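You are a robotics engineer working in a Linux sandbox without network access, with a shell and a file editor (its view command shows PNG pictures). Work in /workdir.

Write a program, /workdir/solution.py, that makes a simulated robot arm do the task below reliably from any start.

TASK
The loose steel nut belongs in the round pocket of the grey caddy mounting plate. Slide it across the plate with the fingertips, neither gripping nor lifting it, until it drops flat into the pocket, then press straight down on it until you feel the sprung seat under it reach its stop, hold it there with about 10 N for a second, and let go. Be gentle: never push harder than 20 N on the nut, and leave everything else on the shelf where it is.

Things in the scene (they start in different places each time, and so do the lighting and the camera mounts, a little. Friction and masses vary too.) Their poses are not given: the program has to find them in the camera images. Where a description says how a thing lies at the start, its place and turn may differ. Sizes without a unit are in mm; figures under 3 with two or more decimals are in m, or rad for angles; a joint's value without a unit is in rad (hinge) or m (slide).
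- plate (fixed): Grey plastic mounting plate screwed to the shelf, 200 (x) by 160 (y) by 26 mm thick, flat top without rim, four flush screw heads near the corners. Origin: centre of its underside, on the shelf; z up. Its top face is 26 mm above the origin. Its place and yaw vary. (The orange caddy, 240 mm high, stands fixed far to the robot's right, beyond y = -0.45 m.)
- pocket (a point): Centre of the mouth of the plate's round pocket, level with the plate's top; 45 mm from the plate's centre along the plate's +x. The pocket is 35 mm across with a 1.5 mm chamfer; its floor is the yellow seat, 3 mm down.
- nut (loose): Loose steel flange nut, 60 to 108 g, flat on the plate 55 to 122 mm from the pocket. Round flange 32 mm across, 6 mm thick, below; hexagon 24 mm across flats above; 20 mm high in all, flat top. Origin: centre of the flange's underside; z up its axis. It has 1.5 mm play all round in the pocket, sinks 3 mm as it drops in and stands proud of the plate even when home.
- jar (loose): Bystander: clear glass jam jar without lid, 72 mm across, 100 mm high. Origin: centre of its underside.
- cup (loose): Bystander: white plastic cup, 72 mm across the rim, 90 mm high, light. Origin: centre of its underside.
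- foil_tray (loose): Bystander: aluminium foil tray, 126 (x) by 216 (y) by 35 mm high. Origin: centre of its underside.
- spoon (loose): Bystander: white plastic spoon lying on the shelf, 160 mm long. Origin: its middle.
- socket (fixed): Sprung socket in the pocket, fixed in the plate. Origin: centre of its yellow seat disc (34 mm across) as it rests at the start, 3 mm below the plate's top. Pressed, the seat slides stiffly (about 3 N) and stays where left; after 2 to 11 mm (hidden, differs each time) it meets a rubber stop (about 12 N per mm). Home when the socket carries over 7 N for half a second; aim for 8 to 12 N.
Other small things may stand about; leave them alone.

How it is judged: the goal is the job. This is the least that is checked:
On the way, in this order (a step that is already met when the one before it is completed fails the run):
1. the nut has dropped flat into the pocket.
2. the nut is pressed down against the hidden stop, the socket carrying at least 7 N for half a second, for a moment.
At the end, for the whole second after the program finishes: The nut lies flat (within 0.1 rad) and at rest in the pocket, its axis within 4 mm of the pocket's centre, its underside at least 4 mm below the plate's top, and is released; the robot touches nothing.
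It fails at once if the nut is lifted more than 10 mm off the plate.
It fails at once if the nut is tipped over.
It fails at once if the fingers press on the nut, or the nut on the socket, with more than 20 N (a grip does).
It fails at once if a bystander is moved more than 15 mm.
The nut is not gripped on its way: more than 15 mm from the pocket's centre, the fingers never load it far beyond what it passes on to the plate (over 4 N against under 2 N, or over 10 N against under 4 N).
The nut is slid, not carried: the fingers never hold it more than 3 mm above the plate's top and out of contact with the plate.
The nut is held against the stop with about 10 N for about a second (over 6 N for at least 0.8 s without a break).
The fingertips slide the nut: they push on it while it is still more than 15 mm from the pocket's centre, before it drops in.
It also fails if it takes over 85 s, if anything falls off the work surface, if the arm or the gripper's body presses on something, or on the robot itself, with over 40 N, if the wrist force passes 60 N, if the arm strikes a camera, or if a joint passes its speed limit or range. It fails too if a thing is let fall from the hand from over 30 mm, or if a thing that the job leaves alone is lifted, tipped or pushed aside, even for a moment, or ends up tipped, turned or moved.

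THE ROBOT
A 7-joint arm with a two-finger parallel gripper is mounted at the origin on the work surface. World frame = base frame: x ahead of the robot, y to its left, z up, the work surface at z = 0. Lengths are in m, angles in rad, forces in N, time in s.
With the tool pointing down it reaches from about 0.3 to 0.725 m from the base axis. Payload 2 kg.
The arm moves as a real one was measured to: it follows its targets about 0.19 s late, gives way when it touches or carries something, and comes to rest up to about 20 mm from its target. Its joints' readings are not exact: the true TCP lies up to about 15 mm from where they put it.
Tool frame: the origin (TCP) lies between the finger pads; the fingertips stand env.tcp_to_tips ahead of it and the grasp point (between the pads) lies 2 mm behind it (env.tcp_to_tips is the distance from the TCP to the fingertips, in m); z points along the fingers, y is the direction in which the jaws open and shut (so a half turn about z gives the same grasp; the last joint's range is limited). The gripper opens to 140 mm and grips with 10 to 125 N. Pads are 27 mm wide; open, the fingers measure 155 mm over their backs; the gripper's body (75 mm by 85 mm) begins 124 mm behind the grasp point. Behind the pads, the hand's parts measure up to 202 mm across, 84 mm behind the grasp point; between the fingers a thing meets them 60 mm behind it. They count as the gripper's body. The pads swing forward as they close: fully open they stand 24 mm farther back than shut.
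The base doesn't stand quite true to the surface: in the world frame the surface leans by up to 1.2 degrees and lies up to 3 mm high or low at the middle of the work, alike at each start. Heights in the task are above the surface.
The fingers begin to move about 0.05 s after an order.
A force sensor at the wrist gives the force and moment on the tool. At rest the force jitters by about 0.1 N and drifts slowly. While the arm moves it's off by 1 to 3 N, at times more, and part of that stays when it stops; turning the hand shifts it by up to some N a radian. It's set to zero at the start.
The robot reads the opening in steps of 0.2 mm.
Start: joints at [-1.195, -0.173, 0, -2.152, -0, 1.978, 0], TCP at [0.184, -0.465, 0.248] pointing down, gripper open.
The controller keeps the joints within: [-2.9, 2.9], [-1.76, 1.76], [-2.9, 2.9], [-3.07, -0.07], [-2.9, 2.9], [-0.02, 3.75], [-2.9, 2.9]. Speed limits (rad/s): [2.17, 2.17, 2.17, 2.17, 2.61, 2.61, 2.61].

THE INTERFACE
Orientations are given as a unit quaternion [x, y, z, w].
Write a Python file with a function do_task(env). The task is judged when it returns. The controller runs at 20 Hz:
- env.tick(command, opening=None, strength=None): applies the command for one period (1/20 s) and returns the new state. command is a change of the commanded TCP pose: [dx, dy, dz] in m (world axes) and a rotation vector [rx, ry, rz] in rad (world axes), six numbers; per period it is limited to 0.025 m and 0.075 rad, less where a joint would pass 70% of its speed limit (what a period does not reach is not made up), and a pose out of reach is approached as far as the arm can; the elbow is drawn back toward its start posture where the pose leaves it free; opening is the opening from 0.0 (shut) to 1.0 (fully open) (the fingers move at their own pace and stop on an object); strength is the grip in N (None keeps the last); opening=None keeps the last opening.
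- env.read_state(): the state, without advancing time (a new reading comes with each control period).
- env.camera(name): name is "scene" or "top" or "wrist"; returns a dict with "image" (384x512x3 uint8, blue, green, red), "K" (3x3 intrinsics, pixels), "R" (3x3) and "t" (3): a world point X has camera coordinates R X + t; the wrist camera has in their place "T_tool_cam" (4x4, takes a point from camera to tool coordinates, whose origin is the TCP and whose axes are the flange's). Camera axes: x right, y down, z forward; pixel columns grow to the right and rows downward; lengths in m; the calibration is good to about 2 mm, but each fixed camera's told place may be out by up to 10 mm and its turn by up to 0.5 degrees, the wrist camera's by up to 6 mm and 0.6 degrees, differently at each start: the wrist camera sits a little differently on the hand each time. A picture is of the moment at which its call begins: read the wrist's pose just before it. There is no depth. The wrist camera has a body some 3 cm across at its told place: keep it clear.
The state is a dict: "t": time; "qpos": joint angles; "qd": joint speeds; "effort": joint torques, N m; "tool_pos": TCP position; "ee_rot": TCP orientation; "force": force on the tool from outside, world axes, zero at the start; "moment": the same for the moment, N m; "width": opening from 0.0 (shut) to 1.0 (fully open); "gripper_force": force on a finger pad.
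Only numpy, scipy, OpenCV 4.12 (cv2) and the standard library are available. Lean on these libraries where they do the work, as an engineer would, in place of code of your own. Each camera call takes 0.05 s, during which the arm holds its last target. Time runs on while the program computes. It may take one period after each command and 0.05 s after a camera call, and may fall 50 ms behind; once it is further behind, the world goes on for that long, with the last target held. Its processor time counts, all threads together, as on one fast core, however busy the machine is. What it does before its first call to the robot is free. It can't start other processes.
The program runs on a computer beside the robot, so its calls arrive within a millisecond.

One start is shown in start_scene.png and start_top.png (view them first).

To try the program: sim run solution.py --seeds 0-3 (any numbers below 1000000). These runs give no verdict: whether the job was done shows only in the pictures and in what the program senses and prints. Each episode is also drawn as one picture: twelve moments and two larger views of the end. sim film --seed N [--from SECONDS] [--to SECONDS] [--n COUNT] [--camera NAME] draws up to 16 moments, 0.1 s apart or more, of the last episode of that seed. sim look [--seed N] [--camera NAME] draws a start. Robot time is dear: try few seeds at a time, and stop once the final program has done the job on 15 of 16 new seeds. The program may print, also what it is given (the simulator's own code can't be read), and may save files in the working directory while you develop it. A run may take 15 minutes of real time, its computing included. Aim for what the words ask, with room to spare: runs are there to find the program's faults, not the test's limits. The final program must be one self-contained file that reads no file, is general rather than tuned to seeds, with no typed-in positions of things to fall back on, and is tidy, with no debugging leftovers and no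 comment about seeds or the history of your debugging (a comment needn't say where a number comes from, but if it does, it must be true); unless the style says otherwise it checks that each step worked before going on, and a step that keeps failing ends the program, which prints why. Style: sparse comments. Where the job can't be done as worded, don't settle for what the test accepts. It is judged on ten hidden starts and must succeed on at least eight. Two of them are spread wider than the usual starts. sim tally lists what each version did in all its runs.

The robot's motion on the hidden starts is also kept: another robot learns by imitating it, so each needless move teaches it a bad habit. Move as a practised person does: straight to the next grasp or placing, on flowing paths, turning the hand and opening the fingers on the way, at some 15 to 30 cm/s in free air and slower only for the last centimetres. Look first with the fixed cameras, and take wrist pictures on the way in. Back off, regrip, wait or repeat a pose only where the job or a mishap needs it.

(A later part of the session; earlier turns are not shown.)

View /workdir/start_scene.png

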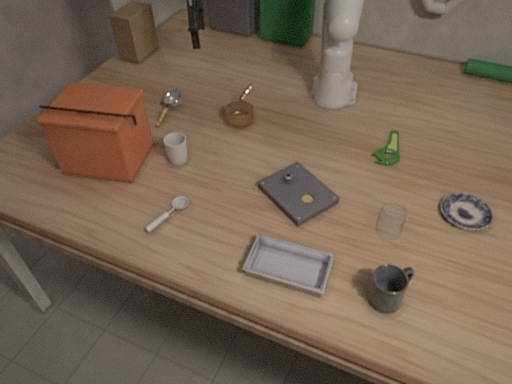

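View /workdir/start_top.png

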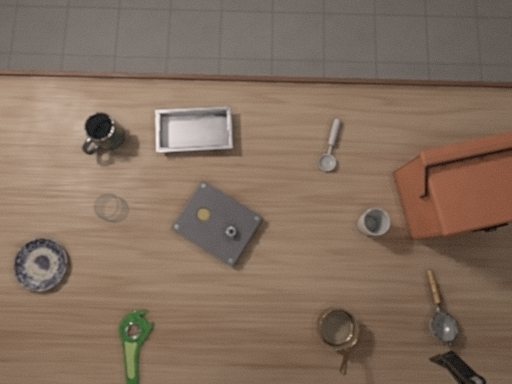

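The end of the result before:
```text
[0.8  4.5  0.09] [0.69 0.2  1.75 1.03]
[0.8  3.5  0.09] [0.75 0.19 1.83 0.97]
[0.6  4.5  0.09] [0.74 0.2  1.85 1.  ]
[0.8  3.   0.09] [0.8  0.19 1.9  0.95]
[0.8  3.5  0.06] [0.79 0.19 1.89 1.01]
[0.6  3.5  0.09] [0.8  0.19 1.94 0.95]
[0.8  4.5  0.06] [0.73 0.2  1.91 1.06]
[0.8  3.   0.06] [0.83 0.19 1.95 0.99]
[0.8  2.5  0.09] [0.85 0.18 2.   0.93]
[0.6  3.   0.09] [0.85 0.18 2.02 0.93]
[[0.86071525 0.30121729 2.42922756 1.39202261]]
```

```bash
cd /workdir; cat > dev/ed.py <<'E'
import re
s=open('solution.py').read()
def rep(a,b):
    global s
    assert s.count(a)==1,(s.count(a),a);s=s.replace(a,b)
def between(a,b,new):
    global s
    i=s.index(a);j=s.index(b,i) if b else len(s);s=s[:i]+new+s[j:]
E
cat > dev/p1.py <<'E'
exec(open('dev/ed.py').read())
rep("PUSH_HEIGHT, CLEAR_HEIGHT = 0.010, 0.029\nSTAND_OFF, NESTED = 0.037, 0.022","PUSH_HEIGHT, CLEAR_HEIGHT = 0.012, 0.027\nSTAND_OFF, NESTED, IN_POCKET = 0.038, 0.023, 0.003")
rep("ATTEMPTS, LAST_START = 4, 58.0","ATTEMPTS = 4")
rep("""self.velocity, self.error, self.move_due = np.zeros(3), np.zeros(3), np.zeros(3)""","""self.velocity, self.error, self.trim, self.move_due = np.zeros((4, 3))""")
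rep("""opening=None, servo=(1, 1, 1)):
        \"\"\"One control period at a wished velocity; servo selects the axes held against outside force.\"\"\"""","""opening=None, servo=True):
        \"\"\"One control period at a wished velocity; without the servo the arm stays soft.\"\"\"""")
between("        self.move_due += self.velocity * dt + np","        self.reference = self.reference +","""        trim = 0.6 * error + 0.07 * (error - self.error) / dt
        downward = Rotation.from_euler("xz", [np.pi, expected[3]])
        askew = (downward * Rotation.from_quat(self.state["ee_rot"]).inv()).as_rotvec()
        self.move_due += self.velocity * dt + servo * (trim - self.trim + 3.3 * error * dt)
        self.turn_due += (self.turn_rate * UP + servo * 0.6 * askew) * dt
        self.error, self.trim = error, trim

""")
rep("maxlen=6","maxlen=10")
rep("np.diag([0.005, 0.005, 0.001, 0.001, 0.001, 0.04])","np.diag([0.005, 0.005, 0.001, 1e-4, 1e-4, 0.04])")
rep("        self.cov = np.diag([0.02, 0.02, 0.01, 0.015, 0.015, 0.03]) ** 2","        # The plate is taken as level: the part of its rim in view tells its tilt poorly.\n        self.cov = np.diag([0.02, 0.02, 0.01, 1e-4, 1e-4, 0.03]) ** 2")
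rep("[0.001 + 0.01 * speed] * 3)","[0, 0, 0.002 + 0.02 * speed])")
rep("arm.force(2)[2] - arm.forces[0][2] > 5","arm.force(2)[2] - arm.forces[0][2] > 6")
rep("    lead, sway = NESTED, 0.0\n","    start, lead, sway, height = eye.nut, NESTED, 0.0, PUSH_HEIGHT\n")
rep("sway * aside + PUSH_HEIGHT * UP","sway * aside + height * UP")
rep("rest = arm.state[\"t\"], arm.force(6)\n    while arm.state","rest = arm.state[\"t\"], arm.force(10)\n    while arm.state")
rep("""        offset = goal - eye.to_plate(arm.reference)
""","""        if load[2] > 2.5:  # The tips are resting on the flange.
            height = min(height + 0.001, PUSH_HEIGHT + 0.004)
        offset = goal - eye.to_plate(arm.reference)
""")
rep("if gap @ ahead < NESTED + 0.004:","if (eye.nut - start) @ ahead > 0.003:")
rep("> 0.003:\n        raise Mishap(f\"the nut stopped","> IN_POCKET:\n        raise Mishap(f\"the nut stopped")
between("def press(","def let_go",'''def press(arm, eye):
    """Shut the fingers over the nut, sink the seat to its stop and hold the force there."""
    began = arm.state["t"]
    while True:
        tips, reference = eye.to_plate(arm.tips()), eye.to_plate(arm.reference)
        across = (eye.nut - reference) * [1, 1, 0]
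        astray = np.linalg.norm((eye.nut - tips)[:2])
        if tips[2] < SEATED_HEIGHT + 0.004 and astray < 0.003:
            break
        if arm.state["t"] - began > 5:
            raise Mishap("the fingertips did not come over the nut")
        if np.linalg.norm(across) > 0.006:
            height = CLEAR_HEIGHT
        else:
            height = SEATED_HEIGHT + (0.005 if astray > 0.003 else 0)
        arm.drive(limit(4 * across, 0.06) + limit(2.5 * (height - reference[2]) * UP, 0.1), opening=PRESS_OPENING)

    rest = arm.force(10)
    began = slack = arm.state["t"]
    while arm.state["t"] - slack < HOLD_TIME:
        force = arm.force(2) - rest
        if force[2] < PRESS_FORCE - 1.2:
            slack = arm.state["t"]
        if np.linalg.norm(force) > 16 or arm.state["t"] - began > 8:
            raise Mishap("the pressing force did not settle")
        if eye.to_plate(arm.tips())[2] < 0.001 and force[2] < 2:
            raise Mishap("the fingertips missed the top of the nut")
        sink = min(0.004 * (PRESS_FORCE - force[2]), 0.017)
        arm.drive(0.002 * force * [1, 1, 0] - sink * UP, servo=False)
    top = eye.to_plate(arm.tips())[2]
    if top > SEATED_HEIGHT:
        raise Mishap("the nut did not sink under the press")
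    print(f"nut home: held at {force[2]:.1f} N, its top {1000 * top:.1f} mm above the plate")


''')
between("def let_go",None,'''def let_go(arm, eye):
    """Lift straight off and come to rest above the plate."""
    began = arm.state["t"]
    arm.anchor()
    while (left := 0.07 - eye.to_plate(arm.reference)[2]) > 0.003 and arm.state["t"] - began < 3:
        arm.drive(min(0.15, 4 * left) * UP)
    for _ in range(4):
        arm.drive(np.zeros(3))


def do_task(env):
    try:
        eye = Tracker(env)
    except Mishap as mishap:
        print(f"stopped: {mishap}")
        return
    arm = Arm(env)
    for attempt in range(1, ATTEMPTS + 1):
        try:
            if np.linalg.norm(eye.nut) > IN_POCKET:
                approach(arm, eye)
                slide(arm, eye)
                rise(arm, eye, CLEAR_HEIGHT)
                check_dropped(arm, eye)
            press(arm, eye)
            return
        except Mishap as mishap:
            print(f"attempt {attempt}: {mishap}")
        finally:
            let_go(arm, eye)
    print("stopped: the nut is not home")
''')
rep("height + 0.004) * UP","height + 0.002) * UP")
rep("< height - 0.007:","< height - 0.006:")
open('solution.py','w').write(s)
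E
python3 dev/p1.py; cat solution.py dev/wrap.py > dev/run.py; sim run dev/run.py --seeds 9-10; python3 dev/show.py 1 2 2; python3 dev/show.py 2 3 2
```

View /workdir/dev/a.png

```text
seed 9: ran (13.15 s)
  peaks (forces smoothed over 0.04 s; joint_speed as a share of its limit): {'wrist_N': 11.86, 'joint_speed': 0.6}
  printed:
    nut home: held at 10.2 N, its top 12.8 mm above the plate
    [('approach', 0.1), ('slide', 2.8), ('rise', 6.3), ('check_dropped', 7.0), ('press', 7.0), ('let_go', 10.8)]
    rec 1
seed 10: ran (37.6 s)
  peaks (forces smoothed over 0.04 s; joint_speed as a share of its limit): {'wrist_N': 15.56, 'joint_speed': 0.53}
  printed:
    attempt 1: the nut stopped 5.5 mm from the pocket's centre
    attempt 2: the nut did not sink under the press
    attempt 3: the nut did not sink under the press
    attempt 4: the nut did not sink under the press
    stopped: the nut is not home
    [('approach', 0.1), ('slide', 3.8), ('rise', 8.9), ('check_dropped', 9.4), ('let_go', 9.4), ('approach', 10.4), ('slide', 18.3), ('rise', 20.9), ('check_dropped', 21.4), ('press', 21.4), ('let_go', 26.1), ('press', 27.0), ('let_go', 30.6), ('press', 31.5), ('let_go', 35.4)]
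    rec 2
seed 9 drawn, picture: /workdir/pics/film_16_9.png
seed 10 drawn, picture: /workdir/pics/film_16_10.png
2 run
t ph tips(ahead,aside,up) err nut force plate tilt
 2.00 appro [-130.2   -0.8   89.8] [  -1.1   -4.2   -1.5] [ -74.8    0.1] [   0.3   -1.1   -0.8] [ 513.1  -79.4   28.2] [  -0.0   -0.0] 0.12 P N
 2.10 appro [-124.5   -1.0   76.6] [   0.7   -3.5   -0.4] [ -74.8    0.1] [  -0.9   -0.3   -1.1] [ 513.1  -79.4   28.2] [  -0.0   -0.0] 0.12 P N
 2.25 appro [-116.6   -2.7   58.0] [   2.7    0.5   -0.5] [ -73.8   -0.2] [  -0.5    0.0    0.5] [ 511.5  -79.4   28.3] [  -0.0   -0.0] 0.12 P N
 2.35 appro [-111.8   -0.7   47.3] [   0.2    0.3    0.6] [ -73.8   -0.2] [  -1.2   -0.5   -0.4] [ 511.5  -79.4   28.3] [  -0.0   -0.0] 0.12 P N
 2.50 appro [-110.2    0.2   35.3] [  -2.2   -1.4    1.5] [ -73.8    0.2] [  -1.1   -0.2   -0.3] [ 510.9  -79.2   28.1] [  -0.0   -0.0] 0.12 P N
 2.60 appro [-111.9   -0.7   30.1] [  -0.6   -0.7    0.9] [ -73.8    0.2] [  -1.9    0.2   -0.6] [ 510.9  -79.2   28.1] [  -0.0   -0.0] 0.12 P N
 2.75 appro [-112.1   -1.3   22.9] [   0.8    1.5   -0.1] [ -74.0    0.0] [  -1.9   -0.4    0.0] [ 510.9  -79.1   28.2] [  -0.0   -0.0] 0.12 P N
 2.85 slide [-110.8    0.1   18.7] [  -0.4    0.7    0.3] [ -74.0    0.0] [  -1.2    0.4   -0.0] [ 510.9  -79.1   28.2] [  -0.0   -0.0] 0.12 P N
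 3.00 slide [-110.6    0.5   14.3] [  -1.2   -0.8    0.7] [ -74.0    0.2] [  -1.4   -0.1   -0.6] [ 510.8  -79.0   28.4] [  -0.0   -0.0] 0.12 P N
 3.10 slide [-110.6    0.0   13.3] [   0.2   -0.4    0.5] [ -74.0    0.2] [  -2.0    0.0   -0.4] [ 510.8  -79.0   28.4] [  -0.0   -0.0] 0.12 P N
 3.25 slide [-107.1    1.2   12.0] [   2.0   -0.5    0.9] [ -73.8    0.2] [  -1.6    0.0   -0.5] [ 510.8  -78.9   28.5] [  -0.0   -0.0] 0.12 P N
 3.35 slide [-103.0    2.8   11.7] [   1.6   -2.2    1.2] [ -73.8    0.2] [  -2.3    0.1    0.3] [ 510.8  -78.9   28.5] [  -0.0   -0.0] 0.12 P N
 3.50 slide [ -95.7    1.1   12.7] [   0.8   -2.3    0.2] [ -73.8    0.4] [  -1.7    0.1    0.1] [ 510.6  -78.6   28.7] [  -0.0   -0.0] 0.12 P N
 3.60 slide [ -91.3   -0.1   12.8] [   0.8   -0.7   -0.6] [ -73.8    0.4] [  -2.0    0.2    0.5] [ 510.6  -78.6   28.7] [  -0.0   -0.0] 0.12 P N
 3.75 slide [ -83.5   -0.2   12.0] [   1.4   -0.2    0.0] [ -66.3   -0.2] [  -2.5    0.0   -0.6] [ 510.1  -78.3   28.5] [  -0.0   -0.0] 0.12 P N
 3.85 slide [ -77.8    0.0   11.7] [   0.7   -0.7    0.5] [ -66.3   -0.2] [  -2.4    0.0   -0.0] [ 510.1  -78.3   28.5] [  -0.0   -0.0] 0.12 P N
 4.00 slide [ -69.0   -1.3   12.0] [  -0.6    0.2    0.2] [ -52.1    0.0] [  -0.7    0.1   -0.4] [ 509.9  -78.2   28.5] [  -0.0   -0.0] 0.12 P N
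 4.10 slide [ -64.5   -1.6   11.8] [  -0.7    0.8    0.2] [ -52.1    0.0] [  -2.4   -0.3   -0.9] [ 509.9  -78.2   28.5] [  -0.0   -0.0] 0.12 P N
 4.25 slide [ -56.9   -2.0   11.6] [  -0.1    1.0    0.5] [ -39.8   -1.2] [  -1.7   -0.4    0.0] [ 509.5  -77.9   28.6] [  -0.0   -0.0] 0.12 P N
 4.35 slide [ -51.6   -1.9   11.6] [  -0.5    0.9    0.4] [ -39.8   -1.2] [  -1.5    0.3    0.1] [ 509.5  -77.9   28.6] [  -0.0   -0.0] 0.12 P N
 4.50 slide [ -43.6   -2.2   11.1] [  -1.2    1.0    0.3] [ -26.4   -1.4] [  -1.5    0.6    0.2] [ 509.2  -77.7   29.1] [  -0.0   -0.0] 0.12 P N
 4.60 slide [ -39.7   -2.2   11.0] [  -1.4    1.0    0.5] [ -26.4   -1.4] [  -1.6    0.1    0.0] [ 509.2  -77.7   29.1] [  -0.0   -0.0] 0.12 P N
 4.75 slide [ -34.8   -2.5   10.8] [  -1.0    1.2    0.6] [ -15.6   -2.0] [  -1.8   -0.5   -0.1] [ 509.0  -77.5   29.3] [  -0.0   -0.0] 0.12 P N
 4.85 slide [ -32.3   -2.2   11.0] [  -0.8    1.2    0.6] [ -15.6   -2.0] [  -1.7    0.1   -0.4] [ 509.0  -77.5   29.3] [  -0.0   -0.0] 0.12 P N
 5.00 slide [ -29.1   -1.8   11.2] [  -0.6    0.7    0.4] [  -8.4   -1.6] [  -1.7   -0.0   -0.4] [ 508.9  -77.4   29.4] [  -0.0   -0.0] 0.12 P N
 5.10 slide [ -27.4   -1.4   11.3] [  -0.7    0.4    0.3] [  -8.4   -1.6] [  -1.7    0.1    0.0] [ 508.9  -77.4   29.4] [  -0.0   -0.0] 0.12 P N
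 5.25 slide [ -26.9   -1.5   11.4] [   0.5    0.2    0.5] [  -3.0    0.3] [  -2.5   -0.1   -0.0] [ 508.9  -77.3   29.4] [  -0.0   -0.0] 0.12 P N
 5.35 slide [ -26.4   -1.6   11.6] [   1.5    0.5    0.3] [  -3.0    0.3] [  -2.9   -0.1    0.1] [ 508.9  -77.3   29.4] [  -0.0   -0.0] 0.12 P N
 5.50 slide [ -25.5   -1.5   12.4] [   2.1    0.5   -0.1] [  -2.0    0.2] [  -4.1    0.1    0.8] [ 508.9  -77.3   29.3] [  -0.0   -0.0] 0.12 P N
 5.60 slide [ -24.9   -1.5   12.8] [   2.4    0.4   -0.6] [  -2.0    0.2] [  -4.1    0.1    1.6] [ 508.9  -77.3   29.3] [  -0.0   -0.0] 0.12 P N
 5.75 slide [ -24.1   -1.5   13.0] [   2.6    0.4   -1.1] [  -0.6   -0.1] [  -4.2   -0.2    1.9] [ 508.9  -77.2   29.4] [  -0.0   -0.0] 0.12 P N
 5.85 slide [ -23.2   -1.5   12.9] [   2.2    0.3   -1.0] [  -0.6   -0.1] [  -4.1    0.5    1.4] [ 508.9  -77.2   29.4] [  -0.0   -0.0] 0.12 P N
 6.00 slide [ -22.2   -1.5   12.6] [   1.0    0.2   -0.7] [   2.2    0.1] [  -4.1    0.8    2.2] [ 509.0  -77.1   29.4] [  -0.0   -0.0] 0.12 P N
 6.10 slide [ -21.8   -1.5   12.6] [   0.6    0.1   -0.6] [   2.2    0.1] [  -3.9    0.8    2.4] [ 509.0  -77.1   29.4] [  -0.0   -0.0] 0.12 P N
 6.25 slide [ -21.7   -1.6   12.6] [   0.7    0.1   -0.7] [   3.8    0.2] [  -4.0    0.7    2.3] [ 508.9  -77.2   29.3] [  -0.0   -0.0] 0.12 P N
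 6.35 slide [ -21.6   -1.6   12.6] [   0.7    0.1   -0.6] [   3.8    0.2] [  -4.4    0.6    2.5] [ 508.9  -77.2   29.3] [  -0.0   -0.0] 0.12 P N
 6.45 rise  [ -21.7   -1.6   12.6] [   0.6    0.1   -0.5] [   3.8    0.2] [  -4.0    0.6    2.1] [ 508.9  -77.2   29.3] [  -0.0   -0.0] 0.12 P N
 6.55 rise  [ -22.0   -1.7   12.7] [   0.4    0.1   -0.0] [   3.8    0.2] [  -2.7    0.8    1.0] [ 508.9  -77.2   29.3] [  -0.0   -0.0] 0.12 - -
 6.65 rise  [ -22.3   -2.1   13.1] [  -0.7    0.2    2.0] [   3.8    0.2] [  -1.9    1.3   -0.2] [ 508.9  -77.2   29.3] [  -0.0   -0.0] 0.12 - -
 6.75 rise  [ -22.3   -2.8   14.3] [  -2.4    0.6    5.0] [   3.8    0.2] [  -1.7    0.6   -1.2] [ 508.9  -77.2   29.3] [  -0.0   -0.0] 0.12 - -
 6.85 rise  [ -22.8   -4.3   16.9] [  -3.3    1.6    6.6] [   3.8    0.2] [  -1.7    0.1   -0.6] [ 508.9  -77.2   29.3] [  -0.0   -0.0] 0.12 - -
 6.95 rise  [ -24.0   -5.5   20.5] [  -2.7    3.1    5.5] [   3.8    0.2] [  -2.0   -0.2   -0.2] [ 508.9  -77.2   29.3] [  -0.0   -0.0] 0.12 - -
 7.10 press [ -23.9   -5.6   25.3] [  -1.9    4.1    2.2] [   0.5    1.2] [  -1.6   -0.5   -0.5] [ 509.1  -77.2   29.5] [  -0.0   -0.0] 0.12 P N
 7.20 press [ -22.5   -5.1   26.9] [  -2.2    3.2    0.6] [   0.5    1.2] [  -1.7   -0.4   -0.4] [ 509.1  -77.2   29.5] [  -0.0   -0.0] 0.02 P N
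 7.30 press [ -20.5   -4.7   27.5] [  -1.1    1.1    0.1] [   0.5    1.2] [  -2.1    0.1   -0.6] [ 509.1  -77.2   29.5] [  -0.0   -0.0] 0.02 P N
 7.40 press [ -17.1   -5.1   29.5] [   1.5   -1.0   -1.1] [   0.5    1.2] [  -2.3   -0.1   -0.1] [ 509.1  -77.2   29.5] [  -0.0   -0.0] 0.02 - -
 7.50 press [ -11.3   -6.0   31.4] [   2.6   -1.4   -3.5] [   0.5    1.2] [  -2.4   -0.4   -0.2] [ 509.1  -77.2   29.5] [  -0.0   -0.0] 0.02 - -
 7.60 press [  -5.1   -5.5   31.0] [   1.2   -0.8   -4.4] [   0.5    1.2] [  -1.5    0.2   -0.1] [ 509.1  -77.2   29.5] [  -0.0   -0.0] 0.02 - -
 7.70 press [  -1.8   -3.2   28.4] [   0.2   -1.3   -2.7] [   0.5    1.2] [  -1.3    0.2   -0.1] [ 509.1  -77.2   29.5] [  -0.0   -0.0] 0.02 - -
 7.80 press [  -0.6   -1.6   26.2] [   0.7   -2.1   -0.4] [   0.5    1.2] [  -1.6    0.3   -1.0] [ 509.1  -77.2   29.5] [  -0.0   -0.0] 0.02 - -
 7.90 press [   0.4   -1.6   25.5] [   1.1   -1.3    0.2] [   0.5    1.2] [  -1.4    0.1   -0.8] [ 509.1  -77.2   29.5] [  -0.0   -0.0] 0.02 - -
 8.00 press [   1.3   -1.4   25.3] [   0.7    0.2   -0.5] [   0.5    1.2] [  -1.7   -0.0   -0.3] [ 509.1  -77.2   29.5] [  -0.0   -0.0] 0.02 - -
 8.10 press [   1.7   -0.3   24.3] [   0.3    0.5   -1.0] [   0.5    1.2] [  -2.1   -0.1   -0.4] [ 509.1  -77.2   29.5] [  -0.0   -0.0] 0.02 - -
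 8.20 press [   1.7    0.8   22.8] [  -0.0    0.1   -1.1] [   0.5    1.2] [  -1.7   -0.1   -0.5] [ 509.1  -77.2   29.5] [  -0.0   -0.0] 0.02 - -
 8.30 press [   1.2    1.3   21.4] [   0.0   -0.2   -0.9] [   0.5    1.2] [  -1.6   -0.1   -0.5] [ 509.1  -77.2   29.5] [  -0.0   -0.0] 0.02 - -
 8.40 press [   0.4    1.5   20.2] [   0.5   -0.2   -0.5] [   0.5    1.2] [  -1.5    0.0   -0.3] [ 509.1  -77.2   29.5] [  -0.0   -0.0] 0.02 - -
 8.50 press [   0.1    1.7   19.6] [   0.9   -0.2   -0.5] [   0.5    1.2] [  -1.9    0.2    0.0] [ 509.1  -77.2   29.5] [  -0.0   -0.0] 0.02 - -
 8.60 press [  -0.2    2.1   18.7] [   1.0   -0.4   -0.7] [   0.5    1.2] [  -1.5    0.5    0.1] [ 509.1  -77.2   29.5] [  -0.0   -0.0] 0.02 - -
 8.70 press [  -0.5    2.8   17.5] [   1.2   -0.9   -1.1] [   0.5    1.2] [  -1.5    0.5   -0.3] [ 509.1  -77.2   29.5] [  -0.0   -0.0] 0.02 - -
 8.80 press [  -1.0    3.4   15.9] [   1.6   -1.6   -1.3] [   0.5    1.2] [  -1.6    0.3    0.1] [ 509.1  -77.2   29.5] [  -0.0   -0.0] 0.02 - -
 8.90 press [  -1.1    3.7   14.4] [   1.9   -2.1   -1.5] [   0.5    1.2] [  -0.9   -0.4   -0.3] [ 509.1  -77.2   29.5] [  -0.0   -0.0] 0.02 - -
 9.00 press [  -0.7    3.4   13.0] [   1.9   -2.1   -1.6] [   0.5    1.2] [  -2.2    0.1    4.7] [ 509.1  -77.2   29.5] [  -0.0   -0.0] 0.02 - -
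 9.10 press [  -0.7    3.3   13.0] [   1.5   -1.5   -2.8] [   0.5    1.2] [  -2.3    0.9    3.6] [ 509.1  -77.2   29.5] [  -0.0   -0.0] 0.02 - -
 9.20 press [  -0.7    3.2   13.0] [   1.5   -1.5   -4.5] [   0.5    1.2] [  -2.4    0.9    4.2] [ 509.1  -77.2   29.5] [  -0.0   -0.0] 0.02 - -
 9.30 press [  -0.6    3.1   13.0] [   1.5   -1.4   -6.2] [   0.5    1.2] [  -2.5    0.9    4.3] [ 509.1  -77.2   29.5] [  -0.0   -0.0] 0.02 - -
 9.40 press [  -0.4    2.9   13.0] [   1.2   -1.1   -7.8] [   0.5    1.2] [  -2.5    1.1    5.2] [ 509.1  -77.2   29.5] [  -0.0   -0.0] 0.02 - -
 9.50 press [  -0.3    2.8   12.9] [   0.8   -0.6   -9.5] [   0.5    1.2] [  -3.0    1.3    6.4] [ 509.1  -77.2   29.5] [  -0.0   -0.0] 0.02 - -
 9.60 press [  -0.3    2.7   12.9] [   0.7   -0.4  -11.2] [   0.5    1.2] [  -3.0    1.4    7.4] [ 509.1  -77.2   29.5] [  -0.0   -0.0] 0.02 - -
 9.70 press [  -0.3    2.7   12.9] [   0.5   -0.2  -12.7] [   0.5    1.2] [  -3.0    1.6    8.1] [ 509.1  -77.2   29.5] [  -0.0   -0.0] 0.02 - -
 9.80 press [  -0.2    2.7   12.9] [   0.2    0.1  -14.0] [   0.5    1.2] [  -3.2    1.7    8.9] [ 509.1  -77.2   29.5] [  -0.0   -0.0] 0.02 - -
 9.90 press [  -0.2    2.7   12.8] [  -0.0    0.4  -14.9] [   0.5    1.2] [  -3.3    1.8    9.8] [ 509.1  -77.2   29.5] [  -0.0   -0.0] 0.02 - -
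10.00 press [  -0.2    2.7   12.8] [  -0.3    0.7  -15.5] [   0.5    1.2] [  -3.4    1.9   10.1] [ 509.1  -77.2   29.5] [  -0.0   -0.0] 0.02 - -
10.10 press [  -0.2    2.7   12.8] [  -0.6    1.1  -15.8] [   0.5    1.2] [  -3.5    2.0   10.4] [ 509.1  -77.2   29.5] [  -0.0   -0.0] 0.02 - -
10.20 press [  -0.2    2.8   12.8] [  -0.9    1.4  -15.8] [   0.5    1.2] [  -3.6    2.0   10.8] [ 509.1  -77.2   29.5] [  -0.0   -0.0] 0.02 - -
10.30 press [  -0.3    2.8   12.8] [  -1.3    1.8  -15.6] [   0.5    1.2] [  -3.5    1.8   10.9] [ 509.1  -77.2   29.5] [  -0.0   -0.0] 0.02 - -
10.40 press [  -0.3    2.8   12.8] [  -1.7    2.2  -15.2] [   0.5    1.2] [  -3.5    1.9   10.9] [ 509.1  -77.2   29.5] [  -0.0   -0.0] 0.02 - -
10.50 press [  -0.3    2.8   12.8] [  -2.0    2.6  -14.7] [   0.5    1.2] [  -3.6    2.1   11.3] [ 509.1  -77.2   29.5] [  -0.0   -0.0] 0.02 - -
10.60 press [  -0.3    2.8   12.8] [  -2.4    3.0  -14.2] [   0.5    1.2] [  -3.5    2.0   10.9] [ 509.1  -77.2   29.5] [  -0.0   -0.0] 0.02 - -
10.70 press [  -0.3    2.8   12.8] [  -2.8    3.4  -13.5] [   0.5    1.2] [  -3.3    1.7   10.1] [ 509.1  -77.2   29.5] [  -0.0   -0.0] 0.02 - -
10.80 press [  -0.3    2.8   12.8] [  -3.2    3.8  -12.8] [   0.5    1.2] [  -3.0    1.4    9.7] [ 509.1  -77.2   29.5] [  -0.0   -0.0] 0.02 - -
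10.90 let_g [  -0.3    2.8   12.8] [   0.0   -0.0    0.0] [   0.5    1.2] [  -3.0    1.3    9.6] [ 509.1  -77.2   29.5] [  -0.0   -0.0] 0.02 - -
11.00 let_g [  -0.3    2.8   12.9] [  -0.0   -0.0    0.2] [   0.5    1.2] [  -2.4    0.7    7.1] [ 509.1  -77.2   29.5] [  -0.0   -0.0] 0.02 - -
11.10 let_g [  -0.2    2.7   13.1] [  -0.0    0.0    1.7] [   0.5    1.2] [  -2.0    0.2    1.1] [ 509.1  -77.2   29.5] [  -0.0   -0.0] 0.02 - -
11.20 let_g [   0.4    2.2   14.7] [  -0.2    0.2    7.3] [   0.5    1.2] [  -1.6   -0.8   -1.6] [ 509.1  -77.2   29.5] [  -0.0   -0.0] 0.02 - -
11.30 let_g [   0.2    2.2   22.4] [  -0.8    0.8   14.4] [   0.5    1.2] [  -1.7   -0.3   -1.9] [ 509.1  -77.2   29.5] [  -0.0   -0.0] 0.02 - -
11.40 let_g [  -0.4    2.3   37.6] [  -0.0    0.4   14.9] [   0.5    1.2] [  -1.9   -1.0   -1.0] [ 509.1  -77.2   29.5] [  -0.0   -0.0] 0.02 - -
11.50 let_g [   0.2    1.6   54.1] [  -0.0    0.8    7.2] [   0.5    1.2] [  -2.3   -1.3    1.5] [ 509.1  -77.2   29.5] [  -0.0   -0.0] 0.02 - -
11.60 let_g [   0.8    1.7   63.9] [  -0.9    1.2   -0.7] [   0.5    1.2] [  -3.2   -0.1    1.4] [ 509.1  -77.2   29.5] [  -0.0   -0.0] 0.02 - -
11.70 let_g [   1.0    2.0   66.0] [  -1.3    1.0   -2.4] [   0.5    1.2] [  -1.7   -0.1   -0.3] [ 509.1  -77.2   29.5] [  -0.0   -0.0] 0.02 - -
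11.80 let_g [  -0.1    2.7   65.4] [  -0.9    0.4   -0.0] [   0.5    1.2] [  -1.4    0.6   -0.5] [ 509.1  -77.2   29.5] [  -0.0   -0.0] 0.02 - -
t ph tips(ahead,aside,up) err nut force plate tilt
 2.10 appro [ -86.2 -223.3  156.7] [   2.1    5.2   -0.7] [-115.5    0.4] [  -0.1    0.0   -0.6] [ 619.0    4.2   25.7] [  -0.0   -0.0] 0.12 - -
 2.25 appro [ -98.5 -184.5  150.0] [   2.4    6.2    0.9] [-115.5    0.4] [   0.4    0.1    0.1] [ 619.0    4.2   25.7] [  -0.0   -0.0] 0.12 - -
 2.40 appro [-110.9 -142.7  144.5] [   2.5    2.6   -0.9] [-115.5    0.4] [   0.0    0.6   -0.0] [ 619.0    4.2   25.7] [  -0.0   -0.0] 0.12 - -
 2.60 appro [-140.0 -101.7  124.1] [   1.9    4.6   -1.7] [-117.1    0.8] [   0.8   -1.2    0.4] [ 632.1   -8.5   34.1] [   0.0   -0.0] 0.12 P N
 2.80 appro [-145.6  -55.7  107.3] [  -2.3    5.7   -3.9] [-117.9    0.2] [  -1.4    1.4   -0.8] [ 632.6   -6.9   32.6] [  -0.0   -0.0] 0.12 P N
< truncated lines 117-213 >
...  0.4] [ 630.1   -2.5   22.8] [  -0.0    0.0] 0.12 P N
20.90 slide [ -12.5   18.4   12.3] [  -0.4   -0.8   -0.4] [  -0.6    0.2] [   1.6    2.3    0.5] [ 630.2   -2.5   22.9] [  -0.0    0.0] 0.12 P N
21.05 rise  [ -12.4   18.4   12.6] [  -0.3   -0.9   -0.4] [  -0.6    0.2] [   1.5    2.3    0.1] [ 630.2   -2.5   22.9] [  -0.0    0.0] 0.12 - -
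21.20 rise  [ -12.2   18.7   14.3] [  -1.4    0.3    1.1] [  -0.6    0.2] [   1.8   -0.2   -0.3] [ 630.2   -2.5   22.9] [  -0.0    0.0] 0.12 - -
21.35 rise  [ -12.0   19.5   19.1] [  -3.3    1.7    3.0] [  -0.6    0.2] [   1.6    0.3    0.0] [ 630.2   -2.5   22.9] [  -0.0    0.0] 0.12 - -
21.55 press [ -14.0   20.9   26.4] [  -2.1    0.7   -0.2] [  -1.4    1.0] [   1.4    0.8    0.3] [ 630.4   -2.5   22.9] [  -0.0    0.0] 0.05 P N
21.70 press [ -11.2   18.3   27.0] [   1.1    0.9   -0.9] [  -1.4    1.0] [   1.0    1.0   -1.3] [ 630.4   -2.5   22.9] [  -0.0    0.0] 0.02 P N
21.85 press [  -3.8   11.7   27.1] [   2.6    4.3   -0.4] [  -1.4    1.0] [   1.9    0.6   -0.5] [ 630.4   -2.5   22.9] [  -0.0    0.0] 0.02 - -
22.00 press [   2.5    6.7   28.0] [   1.7    4.6   -1.1] [  -1.4    1.0] [   2.1   -0.2   -0.0] [ 630.4   -2.5   22.9] [  -0.0    0.0] 0.02 - -
22.15 press [   5.2    3.8   27.8] [   0.3    2.2   -1.1] [  -1.4    1.0] [   2.1   -0.1   -0.1] [ 630.4   -2.5   22.9] [  -0.0    0.0] 0.02 - -
22.30 press [   5.4    2.5   27.3] [  -1.2   -0.7   -1.0] [  -1.4    1.0] [   1.9    0.2    0.6] [ 630.4   -2.5   22.9] [  -0.0    0.0] 0.02 - -
22.45 press [   3.2    0.1   24.7] [  -1.6   -1.2   -0.0] [  -1.4    1.0] [   2.0    0.2   -0.3] [ 630.4   -2.5   22.9] [  -0.0    0.0] 0.02 - -
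22.60 press [   2.8   -0.4   24.1] [  -2.2   -0.6    0.3] [  -1.4    1.0] [   1.7    0.8    0.6] [ 630.4   -2.5   22.9] [  -0.0    0.0] 0.02 - -
22.75 press [   2.5   -0.5   24.1] [  -3.6   -0.3   -0.4] [  -1.4    1.0] [   2.5    1.3    1.4] [ 630.4   -2.5   22.9] [  -0.0    0.0] 0.02 - -
22.90 press [   1.4   -0.3   24.1] [  -3.6    0.2   -0.9] [  -1.4    1.0] [   2.3    0.7    1.8] [ 630.4   -2.5   22.9] [  -0.0    0.0] 0.02 - -
23.05 press [   0.4    0.0   24.0] [  -2.7    0.5   -1.2] [  -1.4    1.0] [   2.6    0.8    2.2] [ 630.4   -2.5   22.9] [  -0.0    0.0] 0.02 - -
23.20 press [  -0.0    0.0   23.8] [  -2.1    0.8   -1.8] [  -1.4    1.0] [   3.2    1.1    2.0] [ 630.4   -2.5   22.9] [  -0.0    0.0] 0.02 - -
23.35 press [  -0.9   -0.1   23.2] [  -1.2    1.2   -2.8] [  -1.4    1.0] [   3.5    0.6    2.4] [ 630.4   -2.5   22.9] [  -0.0    0.0] 0.02 - -
23.50 press [  -1.8   -0.2   22.1] [  -0.0    1.4   -3.0] [  -1.4    1.0] [   2.7    1.2    2.3] [ 630.4   -2.5   22.9] [  -0.0    0.0] 0.02 - -
23.65 press [  -2.2   -0.3   21.4] [   0.7    1.5   -2.9] [  -1.4    1.0] [   3.0    1.1    2.3] [ 630.4   -2.5   22.9] [  -0.0    0.0] 0.02 - -
23.80 press [  -2.4   -0.3   21.1] [   1.0    1.5   -3.0] [  -1.4    1.0] [   2.9    0.9    3.2] [ 630.4   -2.5   22.9] [  -0.0    0.0] 0.02 - -
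23.95 press [  -2.4   -0.3   21.1] [   1.1    1.4   -3.4] [  -1.4    1.0] [   3.1    0.4    3.9] [ 630.4   -2.5   22.9] [  -0.0    0.0] 0.02 - -
24.10 press [  -2.4   -0.2   21.0] [   1.1    1.3   -3.5] [  -1.4    1.0] [   3.0    0.1    5.2] [ 630.4   -2.5   22.9] [  -0.0    0.0] 0.02 - -
24.25 press [  -2.4   -0.2   21.0] [   1.0    1.2   -3.7] [  -1.4    1.0] [   2.7   -0.3    6.3] [ 630.4   -2.5   22.9] [  -0.0    0.0] 0.02 - -
24.40 press [  -2.3   -0.1   20.9] [   1.0    1.1   -3.9] [  -1.4    1.0] [   2.6   -0.6    7.7] [ 630.4   -2.5   22.9] [  -0.0    0.0] 0.02 - -
24.55 press [  -2.2   -0.0   20.9] [   0.9    0.9   -5.5] [  -1.4    1.0] [   2.5   -1.0    9.0] [ 630.4   -2.5   22.9] [  -0.0    0.0] 0.02 - -
24.70 press [  -2.2    0.1   20.8] [   0.8    0.5   -8.0] [  -1.4    1.0] [   2.1   -1.6   11.1] [ 630.4   -2.5   22.9] [  -0.0    0.0] 0.02 - -
24.85 press [  -2.1    0.1   20.7] [   0.6    0.1  -10.5] [  -1.4    1.0] [   1.9   -1.9   12.9] [ 630.4   -2.5   22.9] [  -0.0    0.0] 0.02 - -
25.00 press [  -2.2    0.1   20.6] [   0.3   -0.4  -12.6] [  -1.4    1.0] [   1.6   -2.3   13.9] [ 630.4   -2.5   22.9] [  -0.0    0.0] 0.02 - -
25.15 press [  -2.2    0.1   20.6] [   0.1   -1.1  -13.8] [  -1.4    1.0] [   1.7   -2.4   14.7] [ 630.4   -2.5   22.9] [  -0.0    0.0] 0.02 - -
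25.30 press [  -2.1    0.1   20.6] [  -0.3   -1.8  -14.0] [  -1.4    1.0] [   1.5   -2.3   15.2] [ 630.4   -2.5   22.9] [  -0.0    0.0] 0.02 - -
25.45 press [  -2.1    0.1   20.6] [  -0.7   -2.6  -13.7] [  -1.4    1.0] [   1.5   -2.3   15.4] [ 630.4   -2.5   22.9] [  -0.0    0.0] 0.02 - -
25.60 press [  -2.2    0.1   20.6] [  -1.1   -3.5  -13.1] [  -1.4    1.0] [   1.9   -1.9   15.0] [ 630.4   -2.5   22.9] [  -0.0    0.0] 0.02 - -
25.75 press [  -2.2    0.1   20.6] [  -1.5   -4.3  -12.4] [  -1.4    1.0] [   1.7   -2.0   14.4] [ 630.4   -2.5   22.9] [  -0.0    0.0] 0.02 - -
25.90 press [  -2.2    0.0   20.6] [  -1.9   -5.0  -11.7] [  -1.4    1.0] [   1.9   -1.5   14.1] [ 630.4   -2.5   22.9] [  -0.0    0.0] 0.02 - -
26.05 press [  -2.2    0.0   20.6] [  -2.2   -5.7  -11.2] [  -1.4    1.0] [   1.7   -1.3   13.9] [ 630.4   -2.5   22.9] [  -0.0    0.0] 0.02 - -
26.20 let_g [  -2.2   -0.0   20.7] [   0.0    0.0    0.3] [  -1.4    1.0] [   2.6   -0.6   11.5] [ 630.4   -2.5   22.9] [  -0.0    0.0] 0.02 - -
26.35 let_g [  -2.2    0.2   21.1] [  -0.0   -0.0    3.9] [  -1.4    1.0] [   2.6   -0.4    2.7] [ 630.4   -2.5   22.9] [  -0.0    0.0] 0.02 - -
26.50 let_g [  -4.2   -0.8   24.2] [   1.0    0.1   16.9] [  -1.4    1.0] [   1.8    0.2   -1.0] [ 630.4   -2.5   22.9] [  -0.0    0.0] 0.02 - -
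26.65 let_g [  -5.5   -2.2   42.0] [   3.4    2.3   19.3] [  -1.4    1.0] [   1.3    0.7    0.3] [ 630.4   -2.5   22.9] [  -0.0    0.0] 0.02 - -
26.80 let_g [  -4.1   -0.0   61.7] [   2.3    0.7    4.7] [  -1.4    1.0] [   2.2    0.7    1.9] [ 630.4   -2.5   22.9] [  -0.0    0.0] 0.02 - -
26.95 let_g [  -4.3   -0.2   64.5] [   1.9   -0.1    0.9] [  -1.4    1.0] [   1.7    0.2   -0.6] [ 630.4   -2.5   22.9] [  -0.0    0.0] 0.02 - -
27.10 press [  -4.8   -1.5   64.2] [   2.6    1.1    3.0] [  -1.4    1.0] [   1.7   -0.0   -0.4] [ 630.4   -2.5   22.9] [  -0.0    0.0] 0.02 - -
27.25 press [  -4.7   -2.0   63.8] [   2.5    1.9    1.5] [  -1.4    1.0] [   1.8    0.7    0.2] [ 630.4   -2.5   22.9] [  -0.0    0.0] 0.02 - -
27.40 press [  -6.5   -3.9   56.9] [   3.5    3.5   -3.9] [  -1.4    1.0] [   1.0    0.6   -0.7] [ 630.4   -2.5   22.9] [  -0.0    0.0] 0.02 - -
27.55 press [  -7.0   -4.3   43.3] [   5.2    5.5   -2.7] [  -1.4    1.0] [   1.7   -0.3    0.2] [ 630.4   -2.5   22.9] [  -0.0    0.0] 0.02 - -
27.70 press [  -5.3   -2.5   33.5] [   4.3    4.5    1.8] [  -1.4    1.0] [   1.9    0.0   -0.6] [ 630.4   -2.5   22.9] [  -0.0    0.0] 0.02 - -
27.85 press [  -3.0   -0.5   31.1] [   2.2    2.4    0.9] [  -1.4    1.0] [   1.8    0.3   -0.1] [ 630.4   -2.5   22.9] [  -0.0    0.0] 0.02 - -
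28.00 press [  -1.9    0.6   29.3] [   0.8    1.0   -1.2] [  -1.4    1.0] [   1.5    0.3    0.0] [ 630.4   -2.5   22.9] [  -0.0    0.0] 0.02 - -
28.15 press [  -1.2    1.4   25.6] [   0.1    0.0   -1.1] [  -1.4    1.0] [   2.0    0.1    0.3] [ 630.4   -2.5   22.9] [  -0.0    0.0] 0.02 - -
28.30 press [  -0.8    1.7   22.4] [  -0.4   -0.5   -0.2] [  -1.4    1.0] [   1.7   -0.0   -0.4] [ 630.4   -2.5   22.9] [  -0.0    0.0] 0.02 - -
28.45 press [  -0.1    2.3   21.3] [  -1.0   -1.0   -0.3] [  -1.4    1.0] [   1.5    0.3    0.3] [ 630.4   -2.5   22.9] [  -0.0    0.0] 0.02 - -
28.60 press [   0.0    2.4   21.2] [  -1.3   -1.4   -1.5] [  -1.4    1.0] [   1.4   -0.1    1.4] [ 630.4   -2.5   22.9] [  -0.0    0.0] 0.02 - -
28.75 press [   0.2    2.6   21.1] [  -1.5   -1.5   -2.3] [  -1.4    1.0] [   0.9   -0.6    2.9] [ 630.4   -2.5   22.9] [  -0.0    0.0] 0.02 - -
28.90 press [   0.5    3.0   21.0] [  -1.8   -1.9   -2.8] [  -1.4    1.0] [   0.8   -0.5    5.3] [ 630.4   -2.5   22.9] [  -0.0    0.0] 0.02 - -
29.05 press [   0.8    3.4   20.9] [  -2.1   -2.3   -3.1] [  -1.4    1.0] [   0.6   -1.0    7.0] [ 630.4   -2.5   22.9] [  -0.0    0.0] 0.02 - -
29.20 press [   1.1    3.6   20.8] [  -2.4   -2.6   -4.4] [  -1.4    1.0] [   0.4   -1.6    8.9] [ 630.4   -2.5   22.9] [  -0.0    0.0] 0.02 - -
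29.35 press [   1.3    3.9   20.8] [  -2.8   -3.1   -6.7] [  -1.4    1.0] [   0.2   -1.6   10.5] [ 630.4   -2.5   22.9] [  -0.0    0.0] 0.02 - -
29.50 press [   1.3    4.0   20.8] [  -3.1   -3.6   -8.9] [  -1.4    1.0] [   0.3   -1.6   11.2] [ 630.4   -2.5   22.9] [  -0.0    0.0] 0.02 - -
29.65 press [   1.3    4.0   20.8] [  -3.3   -3.9  -10.2] [  -1.4    1.0] [   0.0   -1.9   11.5] [ 630.4   -2.5   22.9] [  -0.0    0.0] 0.02 - -
29.80 press [   1.3    3.9   20.7] [  -3.5   -4.3  -10.9] [  -1.4    1.0] [   0.2   -1.6   11.5] [ 630.4   -2.5   22.9] [  -0.0    0.0] 0.02 - -
29.95 press [   1.2    3.9   20.7] [  -3.8   -4.8  -11.3] [  -1.4    1.0] [  -0.0   -1.5   11.9] [ 630.4   -2.5   22.9] [  -0.0    0.0] 0.02 - -
30.10 press [   1.2    3.9   20.7] [  -4.0   -5.2  -11.6] [  -1.4    1.0] [   0.3   -1.3   11.8] [ 630.4   -2.5   22.9] [  -0.0    0.0] 0.02 - -
30.25 press [   1.2    3.8   20.7] [  -4.3   -5.6  -11.8] [  -1.4    1.0] [   0.6   -1.1   11.6] [ 630.4   -2.5   22.9] [  -0.0    0.0] 0.02 - -
30.40 press [   1.2    3.8   20.7] [  -4.5   -5.9  -12.0] [  -1.4    1.0] [   0.3   -1.1   11.8] [ 630.4   -2.5   22.9] [  -0.0    0.0] 0.02 - -
30.55 press [   1.2    3.8   20.7] [  -4.7   -6.2  -12.1] [  -1.4    1.0] [   0.6   -1.0   11.8] [ 630.4   -2.5   22.9] [  -0.0    0.0] 0.02 - -
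30.70 let_g [   1.2    3.8   20.8] [  -0.0    0.0    0.2] [  -1.4    1.0] [   0.8   -0.5   10.1] [ 630.4   -2.5   22.9] [  -0.0    0.0] 0.02 - -
30.85 let_g [   1.3    3.9   21.2] [  -0.1   -0.0    3.9] [  -1.4    1.0] [   1.5    0.0    1.0] [ 630.4   -2.5   22.9] [  -0.0    0.0] 0.02 - -
31.00 let_g [   1.6    3.9   26.0] [  -0.5   -0.4   16.1] [  -1.4    1.0] [   1.0    0.3   -1.5] [ 630.4   -2.5   22.9] [  -0.0    0.0] 0.02 - -
31.15 let_g [   1.0    2.9   45.6] [   0.1    0.9   15.9] [  -1.4    1.0] [   1.8    1.2   -1.4] [ 630.4   -2.5   22.9] [  -0.0    0.0] 0.02 - -
31.30 let_g [   1.6    3.4   63.5] [  -0.3    0.6    2.2] [  -1.4    1.0] [   1.2    0.7    1.7] [ 630.4   -2.5   22.9] [  -0.0    0.0] 0.02 - -
31.45 let_g [   1.2    2.9   65.3] [  -0.4    0.6    0.0] [  -1.4    1.0] [   1.6    0.4   -0.6] [ 630.4   -2.5   22.9] [  -0.0    0.0] 0.02 - -
31.60 press [   0.3    1.9   65.0] [   0.7    1.7    2.1] [  -1.4    1.0] [   1.6    0.2   -0.4] [ 630.4   -2.5   22.9] [  -0.0    0.0] 0.02 - -
31.75 press [  -0.0    1.5   64.5] [   1.1    1.9    0.8] [  -1.4    1.0] [   1.7    0.8    0.8] [ 630.4   -2.5   22.9] [  -0.0    0.0] 0.02 - -
31.90 press [  -2.2   -1.0   56.8] [   2.3    2.1   -4.6] [  -1.4    1.0] [   1.6    0.4    0.7] [ 630.4   -2.5   22.9] [  -0.0    0.0] 0.02 - -
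32.05 press [  -3.2   -2.4   41.7] [   3.9    3.2   -3.3] [  -1.4    1.0] [   1.7    0.3   -1.0] [ 630.4   -2.5   22.9] [  -0.0    0.0] 0.02 - -
32.20 press [  -3.1   -2.6   30.6] [   2.9    2.9    2.0] [  -1.4    1.0] [   2.0   -0.3   -1.3] [ 630.4   -2.5   22.9] [  -0.0    0.0] 0.02 - -
32.35 press [  -2.7   -2.2   29.0] [   2.1    2.7    1.7] [  -1.4    1.0] [   1.5   -0.1    0.2] [ 630.4   -2.5   22.9] [  -0.0    0.0] 0.02 - -
32.50 press [  -1.9   -1.2   28.7] [   0.8    1.9   -1.2] [  -1.4    1.0] [   1.4    0.2    0.0] [ 630.4   -2.5   22.9] [  -0.0    0.0] 0.02 - -
32.65 press [  -1.2   -0.4   26.2] [  -0.2    1.3   -1.6] [  -1.4    1.0] [   1.5    0.2    0.3] [ 630.4   -2.5   22.9] [  -0.0    0.0] 0.02 - -
32.80 press [  -0.9   -0.0   22.8] [  -0.6    1.0   -0.5] [  -1.4    1.0] [   1.7    0.3   -0.1] [ 630.4   -2.5   22.9] [  -0.0    0.0] 0.02 - -
32.95 press [  -0.3    0.7   21.3] [  -0.9    0.8   -0.1] [  -1.4    1.0] [   2.4   -0.1    1.0] [ 630.4   -2.5   22.9] [  -0.0    0.0] 0.02 - -
33.10 press [  -0.2    0.8   21.2] [  -1.2    0.3   -1.4] [  -1.4    1.0] [   1.8   -0.9    1.9] [ 630.4   -2.5   22.9] [  -0.0    0.0] 0.02 - -
33.25 press [  -0.2    0.8   21.2] [  -1.2    0.3   -2.2] [  -1.4    1.0] [   1.6   -1.3    2.8] [ 630.4   -2.5   22.9] [  -0.0    0.0] 0.02 - -
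33.40 press [  -0.2    0.8   21.1] [  -1.1    0.3   -2.8] [  -1.4    1.0] [   1.3   -1.9    4.0] [ 630.4   -2.5   22.9] [  -0.0    0.0] 0.02 - -
33.55 press [  -0.2    0.8   21.0] [  -1.1    0.3   -3.2] [  -1.4    1.0] [   1.2   -2.3    5.6] [ 630.4   -2.5   22.9] [  -0.0    0.0] 0.02 - -
33.70 press [  -0.2    0.8   21.0] [  -1.1    0.2   -3.4] [  -1.4    1.0] [   1.0   -2.6    7.3] [ 630.4   -2.5   22.9] [  -0.0    0.0] 0.02 - -
33.85 press [  -0.2    0.8   20.9] [  -1.1    0.2   -3.7] [  -1.4    1.0] [   0.8   -3.2    9.0] [ 630.4   -2.5   22.9] [  -0.0    0.0] 0.02 - -
34.00 press [  -0.2    0.8   20.9] [  -1.2    0.1   -5.4] [  -1.4    1.0] [   0.4   -3.6   11.3] [ 630.4   -2.5   22.9] [  -0.0    0.0] 0.02 - -
34.15 press [  -0.3    0.8   20.8] [  -1.3   -0.2   -7.8] [  -1.4    1.0] [   0.3   -4.1   13.0] [ 630.4   -2.5   22.9] [  -0.0    0.0] 0.02 - -
34.30 press [  -0.3    0.8   20.7] [  -1.6   -0.7   -9.9] [  -1.4    1.0] [  -0.0   -4.3   14.2] [ 630.4   -2.5   22.9] [  -0.0    0.0] 0.02 - -
34.45 press [  -0.2    0.8   20.7] [  -1.8   -1.2  -10.9] [  -1.4    1.0] [   0.3   -4.0   14.2] [ 630.4   -2.5   22.9] [  -0.0    0.0] 0.02 - -
34.60 press [  -0.3    0.8   20.7] [  -2.2   -1.9  -11.2] [  -1.4    1.0] [   0.3   -3.9   13.9] [ 630.4   -2.5   22.9] [  -0.0    0.0] 0.02 - -
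34.75 press [  -0.3    0.7   20.7] [  -2.6   -2.5  -11.1] [  -1.4    1.0] [   0.6   -3.7   13.9] [ 630.4   -2.5   22.9] [  -0.0    0.0] 0.02 - -
34.90 press [  -0.3    0.7   20.7] [  -2.8   -3.1  -11.0] [  -1.4    1.0] [   0.4   -3.5   14.0] [ 630.4   -2.5   22.9] [  -0.0    0.0] 0.02 - -
35.05 press [  -0.3    0.7   20.7] [  -3.1   -3.7  -11.1] [  -1.4    1.0] [   0.5   -3.2   14.0] [ 630.4   -2.5   22.9] [  -0.0    0.0] 0.02 - -
35.20 press [  -0.4    0.7   20.7] [  -3.3   -4.1  -11.2] [  -1.4    1.0] [   0.6   -3.4   14.0] [ 630.4   -2.5   22.9] [  -0.0    0.0] 0.02 - -
35.35 press [  -0.4    0.7   20.7] [  -3.6   -4.6  -11.3] [  -1.4    1.0] [   0.5   -3.0   14.0] [ 630.4   -2.5   22.9] [  -0.0    0.0] 0.02 - -
35.50 let_g [  -0.4    0.6   20.8] [  -0.0    0.0    0.2] [  -1.4    1.0] [   0.9   -2.5   11.8] [ 630.4   -2.5   22.9] [  -0.0    0.0] 0.02 - -
35.65 let_g [  -0.3    0.8   21.2] [  -0.1   -0.1    3.8] [  -1.4    1.0] [   1.9   -1.0    2.5] [ 630.4   -2.5   22.9] [  -0.0    0.0] 0.02 - -
35.80 let_g [   0.6    1.9   25.4] [  -0.5   -0.7   16.4] [  -1.4    1.0] [   2.2    1.3   -2.1] [ 630.4   -2.5   22.9] [  -0.0    0.0] 0.02 - -
35.95 let_g [   0.7    1.9   43.7] [  -1.1   -1.3   17.4] [  -1.4    1.0] [   2.5    0.6   -0.3] [ 630.4   -2.5   22.9] [  -0.0    0.0] 0.02 - -
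36.10 let_g [   0.5    1.8   62.2] [  -1.0   -1.2    4.0] [  -1.4    1.0] [   1.9    0.9    2.1] [ 630.4   -2.5   22.9] [  -0.0    0.0] 0.02 - -
36.25 let_g [   0.1    1.5   65.3] [  -0.8   -1.1    0.2] [  -1.4    1.0] [   1.4   -0.2   -0.1] [ 630.4   -2.5   22.9] [  -0.0    0.0] 0.02 - -
```

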